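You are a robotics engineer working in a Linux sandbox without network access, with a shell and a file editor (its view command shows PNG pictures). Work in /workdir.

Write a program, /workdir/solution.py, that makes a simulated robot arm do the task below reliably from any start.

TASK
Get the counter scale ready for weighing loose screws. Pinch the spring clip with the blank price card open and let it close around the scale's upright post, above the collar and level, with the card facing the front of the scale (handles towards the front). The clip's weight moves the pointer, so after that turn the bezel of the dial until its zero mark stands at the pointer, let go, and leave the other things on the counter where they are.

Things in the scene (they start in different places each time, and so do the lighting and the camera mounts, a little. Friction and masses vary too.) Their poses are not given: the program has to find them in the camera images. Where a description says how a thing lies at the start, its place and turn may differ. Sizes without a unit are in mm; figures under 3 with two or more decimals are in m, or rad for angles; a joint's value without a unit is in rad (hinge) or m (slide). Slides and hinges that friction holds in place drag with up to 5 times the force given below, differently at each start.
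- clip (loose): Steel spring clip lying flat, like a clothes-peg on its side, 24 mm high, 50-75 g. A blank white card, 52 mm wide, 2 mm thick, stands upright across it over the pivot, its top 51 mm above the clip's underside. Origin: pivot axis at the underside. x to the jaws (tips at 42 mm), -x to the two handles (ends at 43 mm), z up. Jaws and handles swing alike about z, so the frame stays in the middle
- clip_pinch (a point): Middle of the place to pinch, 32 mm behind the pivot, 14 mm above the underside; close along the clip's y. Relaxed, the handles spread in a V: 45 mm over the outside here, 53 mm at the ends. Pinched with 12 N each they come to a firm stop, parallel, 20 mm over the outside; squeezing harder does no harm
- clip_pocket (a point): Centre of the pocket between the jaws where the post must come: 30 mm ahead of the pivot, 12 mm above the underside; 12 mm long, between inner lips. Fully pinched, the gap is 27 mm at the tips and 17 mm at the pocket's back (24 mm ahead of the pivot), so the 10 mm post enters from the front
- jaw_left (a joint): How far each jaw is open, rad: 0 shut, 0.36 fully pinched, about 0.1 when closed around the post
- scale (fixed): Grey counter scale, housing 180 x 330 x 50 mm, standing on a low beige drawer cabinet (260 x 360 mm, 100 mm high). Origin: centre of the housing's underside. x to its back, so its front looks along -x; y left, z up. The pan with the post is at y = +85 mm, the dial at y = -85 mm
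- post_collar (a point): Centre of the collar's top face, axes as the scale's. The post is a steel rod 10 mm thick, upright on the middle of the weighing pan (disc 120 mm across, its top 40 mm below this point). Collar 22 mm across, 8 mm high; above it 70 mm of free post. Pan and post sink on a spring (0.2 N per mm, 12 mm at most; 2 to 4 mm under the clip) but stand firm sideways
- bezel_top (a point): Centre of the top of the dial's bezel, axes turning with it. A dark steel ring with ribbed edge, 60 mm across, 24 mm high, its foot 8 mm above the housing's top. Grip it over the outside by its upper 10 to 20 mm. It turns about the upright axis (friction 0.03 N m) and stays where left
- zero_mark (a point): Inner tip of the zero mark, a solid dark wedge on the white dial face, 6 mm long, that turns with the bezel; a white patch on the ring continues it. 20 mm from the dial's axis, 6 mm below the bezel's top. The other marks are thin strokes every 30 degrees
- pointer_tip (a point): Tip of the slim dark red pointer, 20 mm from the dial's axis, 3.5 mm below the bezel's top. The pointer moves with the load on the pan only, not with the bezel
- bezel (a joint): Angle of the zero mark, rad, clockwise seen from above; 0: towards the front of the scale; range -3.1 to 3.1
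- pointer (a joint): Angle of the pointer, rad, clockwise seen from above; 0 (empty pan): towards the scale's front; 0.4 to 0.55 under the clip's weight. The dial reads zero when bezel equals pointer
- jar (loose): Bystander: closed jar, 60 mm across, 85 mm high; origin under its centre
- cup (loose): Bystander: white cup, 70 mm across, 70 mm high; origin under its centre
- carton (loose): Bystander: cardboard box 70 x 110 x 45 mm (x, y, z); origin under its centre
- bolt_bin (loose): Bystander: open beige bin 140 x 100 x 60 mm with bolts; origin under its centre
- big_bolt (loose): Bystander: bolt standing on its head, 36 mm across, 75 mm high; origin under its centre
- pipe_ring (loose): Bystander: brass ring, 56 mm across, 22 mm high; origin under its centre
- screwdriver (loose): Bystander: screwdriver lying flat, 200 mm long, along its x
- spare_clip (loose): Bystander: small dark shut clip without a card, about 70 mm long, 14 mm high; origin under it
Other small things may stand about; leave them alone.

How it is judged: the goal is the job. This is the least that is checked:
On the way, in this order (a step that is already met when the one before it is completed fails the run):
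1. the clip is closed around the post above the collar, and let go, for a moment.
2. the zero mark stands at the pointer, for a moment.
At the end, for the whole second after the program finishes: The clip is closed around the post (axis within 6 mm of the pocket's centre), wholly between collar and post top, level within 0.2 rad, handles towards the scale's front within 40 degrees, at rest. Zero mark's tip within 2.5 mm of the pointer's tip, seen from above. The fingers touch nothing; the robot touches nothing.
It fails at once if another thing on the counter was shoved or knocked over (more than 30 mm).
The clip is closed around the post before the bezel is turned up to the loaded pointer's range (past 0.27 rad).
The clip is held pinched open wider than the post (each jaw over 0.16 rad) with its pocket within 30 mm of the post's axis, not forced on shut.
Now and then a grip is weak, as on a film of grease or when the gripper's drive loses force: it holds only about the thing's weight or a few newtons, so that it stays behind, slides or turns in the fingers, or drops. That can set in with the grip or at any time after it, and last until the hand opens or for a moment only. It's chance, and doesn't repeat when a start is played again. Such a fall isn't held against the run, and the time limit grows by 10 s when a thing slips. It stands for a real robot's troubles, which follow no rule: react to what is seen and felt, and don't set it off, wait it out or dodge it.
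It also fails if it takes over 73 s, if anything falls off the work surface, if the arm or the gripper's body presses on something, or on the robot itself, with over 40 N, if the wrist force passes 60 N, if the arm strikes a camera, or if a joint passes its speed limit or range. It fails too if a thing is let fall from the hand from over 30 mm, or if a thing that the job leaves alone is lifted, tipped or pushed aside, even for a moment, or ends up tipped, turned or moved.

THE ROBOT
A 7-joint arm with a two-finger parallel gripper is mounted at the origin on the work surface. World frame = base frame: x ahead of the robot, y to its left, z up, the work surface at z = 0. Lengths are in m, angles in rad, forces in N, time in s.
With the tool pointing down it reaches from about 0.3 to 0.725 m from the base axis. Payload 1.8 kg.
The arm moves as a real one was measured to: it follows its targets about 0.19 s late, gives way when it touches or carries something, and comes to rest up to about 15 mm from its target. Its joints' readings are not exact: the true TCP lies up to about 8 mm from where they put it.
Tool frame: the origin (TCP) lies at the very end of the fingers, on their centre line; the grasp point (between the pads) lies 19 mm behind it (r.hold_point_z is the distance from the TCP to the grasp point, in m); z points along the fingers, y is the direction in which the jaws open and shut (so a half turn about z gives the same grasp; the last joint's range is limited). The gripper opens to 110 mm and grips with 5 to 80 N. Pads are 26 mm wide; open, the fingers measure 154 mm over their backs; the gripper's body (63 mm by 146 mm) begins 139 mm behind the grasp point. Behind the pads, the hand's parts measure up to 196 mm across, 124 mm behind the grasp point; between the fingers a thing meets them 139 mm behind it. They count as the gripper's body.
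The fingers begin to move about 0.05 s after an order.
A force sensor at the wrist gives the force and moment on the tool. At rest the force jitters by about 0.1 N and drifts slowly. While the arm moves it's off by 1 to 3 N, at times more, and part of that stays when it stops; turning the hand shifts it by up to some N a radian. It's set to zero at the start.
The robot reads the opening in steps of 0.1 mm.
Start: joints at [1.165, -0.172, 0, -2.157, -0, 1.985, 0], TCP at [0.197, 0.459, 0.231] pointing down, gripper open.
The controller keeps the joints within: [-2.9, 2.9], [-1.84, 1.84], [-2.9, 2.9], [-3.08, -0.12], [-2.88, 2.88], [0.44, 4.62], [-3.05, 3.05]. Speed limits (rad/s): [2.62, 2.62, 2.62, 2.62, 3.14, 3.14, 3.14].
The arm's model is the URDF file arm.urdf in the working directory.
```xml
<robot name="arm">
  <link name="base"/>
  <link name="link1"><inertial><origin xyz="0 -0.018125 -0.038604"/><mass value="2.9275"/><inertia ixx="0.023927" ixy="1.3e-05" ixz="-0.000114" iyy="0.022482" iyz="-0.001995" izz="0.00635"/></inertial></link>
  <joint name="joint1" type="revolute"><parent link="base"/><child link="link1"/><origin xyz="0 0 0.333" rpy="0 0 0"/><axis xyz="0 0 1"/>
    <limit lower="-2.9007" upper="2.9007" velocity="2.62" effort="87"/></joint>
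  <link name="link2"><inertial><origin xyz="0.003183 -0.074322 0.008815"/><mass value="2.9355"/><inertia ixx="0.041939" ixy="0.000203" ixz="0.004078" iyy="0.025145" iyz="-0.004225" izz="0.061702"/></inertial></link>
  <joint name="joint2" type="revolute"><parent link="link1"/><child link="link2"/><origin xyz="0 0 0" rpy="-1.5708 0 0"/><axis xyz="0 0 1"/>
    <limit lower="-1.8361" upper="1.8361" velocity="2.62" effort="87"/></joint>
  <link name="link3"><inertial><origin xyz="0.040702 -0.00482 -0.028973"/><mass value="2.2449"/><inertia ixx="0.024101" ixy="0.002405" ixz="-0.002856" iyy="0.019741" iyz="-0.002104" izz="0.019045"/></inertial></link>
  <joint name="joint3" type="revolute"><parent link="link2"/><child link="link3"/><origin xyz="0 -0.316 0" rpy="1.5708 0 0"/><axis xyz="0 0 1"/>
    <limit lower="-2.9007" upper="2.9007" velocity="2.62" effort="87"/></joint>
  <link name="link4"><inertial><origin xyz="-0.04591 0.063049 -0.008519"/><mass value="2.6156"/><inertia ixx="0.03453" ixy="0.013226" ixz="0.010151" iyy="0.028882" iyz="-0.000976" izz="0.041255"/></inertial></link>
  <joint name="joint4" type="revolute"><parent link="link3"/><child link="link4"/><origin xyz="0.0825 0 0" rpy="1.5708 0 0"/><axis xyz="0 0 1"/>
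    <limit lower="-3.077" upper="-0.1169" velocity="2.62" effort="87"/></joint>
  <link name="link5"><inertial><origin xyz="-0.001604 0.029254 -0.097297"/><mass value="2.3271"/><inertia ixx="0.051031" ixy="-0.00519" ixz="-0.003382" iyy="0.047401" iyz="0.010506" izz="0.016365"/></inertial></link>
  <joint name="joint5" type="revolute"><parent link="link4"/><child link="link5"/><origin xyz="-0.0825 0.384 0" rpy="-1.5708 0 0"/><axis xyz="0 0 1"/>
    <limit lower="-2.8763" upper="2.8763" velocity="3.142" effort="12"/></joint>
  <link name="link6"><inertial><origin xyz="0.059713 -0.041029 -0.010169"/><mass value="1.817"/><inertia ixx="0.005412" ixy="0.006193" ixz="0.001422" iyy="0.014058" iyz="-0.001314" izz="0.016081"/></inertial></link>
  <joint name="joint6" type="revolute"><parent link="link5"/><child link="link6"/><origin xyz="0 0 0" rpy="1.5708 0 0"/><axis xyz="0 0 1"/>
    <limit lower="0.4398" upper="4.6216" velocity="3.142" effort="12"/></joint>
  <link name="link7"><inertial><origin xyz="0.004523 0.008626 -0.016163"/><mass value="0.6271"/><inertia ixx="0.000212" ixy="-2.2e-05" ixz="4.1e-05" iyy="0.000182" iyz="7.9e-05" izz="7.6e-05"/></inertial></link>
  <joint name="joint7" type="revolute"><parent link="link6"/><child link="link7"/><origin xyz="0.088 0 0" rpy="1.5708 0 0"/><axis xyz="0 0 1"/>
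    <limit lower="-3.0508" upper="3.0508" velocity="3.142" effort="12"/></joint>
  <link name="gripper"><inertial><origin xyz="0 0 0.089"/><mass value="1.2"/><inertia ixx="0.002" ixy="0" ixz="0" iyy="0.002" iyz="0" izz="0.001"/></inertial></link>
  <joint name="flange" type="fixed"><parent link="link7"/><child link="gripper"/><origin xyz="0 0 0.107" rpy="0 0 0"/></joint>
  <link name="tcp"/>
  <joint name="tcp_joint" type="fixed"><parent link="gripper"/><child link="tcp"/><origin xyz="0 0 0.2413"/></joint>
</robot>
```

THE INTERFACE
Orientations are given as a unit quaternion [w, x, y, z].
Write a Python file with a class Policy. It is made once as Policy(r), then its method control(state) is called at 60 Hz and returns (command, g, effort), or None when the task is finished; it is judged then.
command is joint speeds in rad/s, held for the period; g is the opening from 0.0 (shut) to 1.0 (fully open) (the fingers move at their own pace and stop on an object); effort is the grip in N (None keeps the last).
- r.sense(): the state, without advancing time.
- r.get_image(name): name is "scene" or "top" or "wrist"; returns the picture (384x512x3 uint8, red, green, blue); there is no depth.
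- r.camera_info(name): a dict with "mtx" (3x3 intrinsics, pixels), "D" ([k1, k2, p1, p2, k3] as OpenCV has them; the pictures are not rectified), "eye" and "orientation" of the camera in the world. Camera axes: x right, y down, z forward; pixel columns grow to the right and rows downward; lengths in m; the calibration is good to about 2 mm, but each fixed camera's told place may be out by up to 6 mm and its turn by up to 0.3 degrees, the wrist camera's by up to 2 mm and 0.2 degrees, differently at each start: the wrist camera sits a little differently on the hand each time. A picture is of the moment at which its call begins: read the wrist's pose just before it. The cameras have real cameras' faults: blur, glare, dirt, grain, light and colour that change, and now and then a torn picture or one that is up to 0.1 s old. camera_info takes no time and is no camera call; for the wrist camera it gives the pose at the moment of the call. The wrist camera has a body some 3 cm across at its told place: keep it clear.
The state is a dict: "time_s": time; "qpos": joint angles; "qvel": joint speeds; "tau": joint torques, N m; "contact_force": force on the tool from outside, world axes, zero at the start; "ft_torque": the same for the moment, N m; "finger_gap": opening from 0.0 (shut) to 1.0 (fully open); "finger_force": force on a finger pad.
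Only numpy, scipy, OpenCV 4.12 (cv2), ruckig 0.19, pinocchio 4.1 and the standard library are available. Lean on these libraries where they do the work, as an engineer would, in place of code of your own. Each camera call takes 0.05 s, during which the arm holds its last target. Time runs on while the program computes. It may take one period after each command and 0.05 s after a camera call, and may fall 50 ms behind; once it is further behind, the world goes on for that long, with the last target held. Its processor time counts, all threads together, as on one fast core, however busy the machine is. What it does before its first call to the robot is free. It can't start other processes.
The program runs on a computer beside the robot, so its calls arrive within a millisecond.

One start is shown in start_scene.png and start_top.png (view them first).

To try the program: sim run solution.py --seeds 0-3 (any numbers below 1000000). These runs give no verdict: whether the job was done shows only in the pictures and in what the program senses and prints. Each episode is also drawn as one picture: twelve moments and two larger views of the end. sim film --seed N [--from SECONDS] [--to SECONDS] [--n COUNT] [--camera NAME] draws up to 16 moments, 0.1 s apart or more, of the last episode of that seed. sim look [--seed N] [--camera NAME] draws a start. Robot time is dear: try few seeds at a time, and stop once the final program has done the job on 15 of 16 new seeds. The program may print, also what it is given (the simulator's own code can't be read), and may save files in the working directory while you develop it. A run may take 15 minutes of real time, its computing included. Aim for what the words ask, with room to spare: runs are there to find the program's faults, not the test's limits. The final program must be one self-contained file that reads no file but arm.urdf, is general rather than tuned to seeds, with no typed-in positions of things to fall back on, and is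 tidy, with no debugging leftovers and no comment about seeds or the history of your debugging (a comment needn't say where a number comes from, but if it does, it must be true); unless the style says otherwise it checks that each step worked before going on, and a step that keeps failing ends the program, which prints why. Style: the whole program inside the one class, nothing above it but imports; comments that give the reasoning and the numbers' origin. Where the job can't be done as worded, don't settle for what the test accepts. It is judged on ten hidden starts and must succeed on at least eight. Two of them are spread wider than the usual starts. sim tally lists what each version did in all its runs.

View /workdir/start_scene.png

View /workdir/start_top.png

```bash
cd /workdir; ls -la; sim --help; cat arm.urdf | head -5; nproc; python -c "import cv2, pinocchio, ruckig, scipy; print(scipy.__version__)"; pip list 2>/dev/null
```

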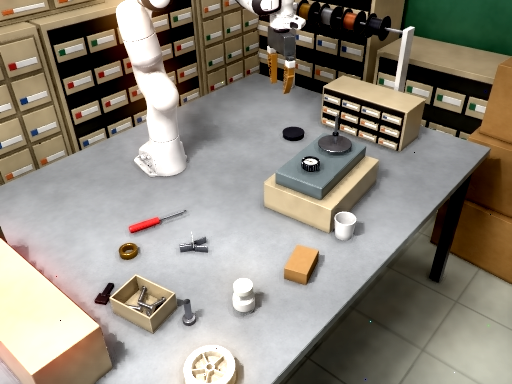

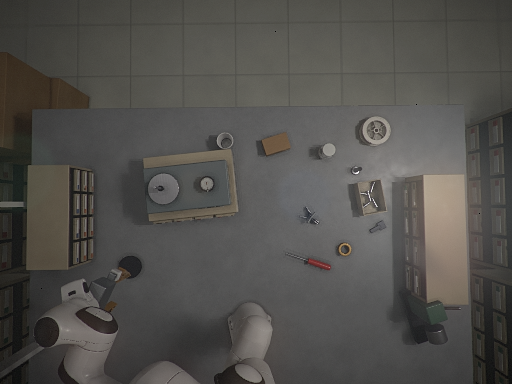

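```text
total 500
drwxr-xr-x  3 agent agent   4096 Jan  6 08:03 .
drwxr-xr-x 23 root  root    4096 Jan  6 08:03 ..
-rw-r--r--  1 agent agent   3548 Jan  1  1970 arm.urdf
drwxr-xr-x  2 agent agent   4096 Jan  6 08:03 pics
-rw-r--r--  1 agent agent 261254 Jan  1  1970 start_scene.png
-rw-r--r--  1 agent agent 229400 Jan  1  1970 start_top.png
usage: sim [-h] {run,look,film,tally} ...

positional arguments:
  {run,look,film,tally}

options:
  -h, --help            show this help message and exit
<robot name="arm">
  <link name="base"/>
  <link name="link1"><inertial><origin xyz="0 -0.018125 -0.038604"/><mass value="2.9275"/><inertia ixx="0.023927" ixy="1.3e-05" ixz="-0.000114" iyy="0.022482" iyz="-0.001995" izz="0.00635"/></inertial></link>
  <joint name="joint1" type="revolute"><parent link="base"/><child link="link1"/><origin xyz="0 0 0.333" rpy="0 0 0"/><axis xyz="0 0 1"/>
    <limit lower="-2.9007" upper="2.9007" velocity="2.62" effort="87"/></joint>
4
1.16.1
```

```bash
cd /workdir; for c in run look film tally; do sim $c --help; done; ls pics; python -c "import matplotlib; print(matplotlib.__version__)"; python -c "import PIL; print(PIL.__version__)"; python --version; python -c "import mujoco"
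```

```bash
cd /workdir; for s in 0 1 2 3 4 5; do sim look --seed $s --camera top; done; sim look --seed 0 --camera wrist; sim look --seed 0; ls pics
```

```text
usage: sim run [-h] [--seeds SEEDS] [--film] program

positional arguments:
  program

options:
  -h, --help     show this help message and exit
  --seeds SEEDS
  --film
usage: sim look [-h] [--seed SEED] [--camera CAMERA]

options:
  -h, --help       show this help message and exit
  --seed SEED
  --camera CAMERA
usage: sim film [-h] [--seed SEED] [--from START] [--to STOP] [--n N]
                [--camera CAMERA]

options:
  -h, --help       show this help message and exit
  --seed SEED
  --from START
  --to STOP
  --n N
  --camera CAMERA
usage: sim tally [-h] [program]

positional arguments:
  program

options:
  -h, --help  show this help message and exit
12.3.0
Python 3.13.15
Traceback (most recent call last):
  File "<string>", line 1, in <module>
    import matplotlib; print(matplotlib.__version__)
    ^^^^^^^^^^^^^^^^^
ModuleNotFoundError: No module named 'matplotlib'
```

```text
picture: /workdir/pics/look_1.png
picture: /workdir/pics/look_2.png
picture: /workdir/pics/look_3.png
picture: /workdir/pics/look_4.png
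picture: /workdir/pics/look_5.png
picture: /workdir/pics/look_6.png
picture: /workdir/pics/look_7.png
picture: /workdir/pics/look_8.png
look_1.png
look_2.png
look_3.png
look_4.png
look_5.png
look_6.png
look_7.png
look_8.png
```

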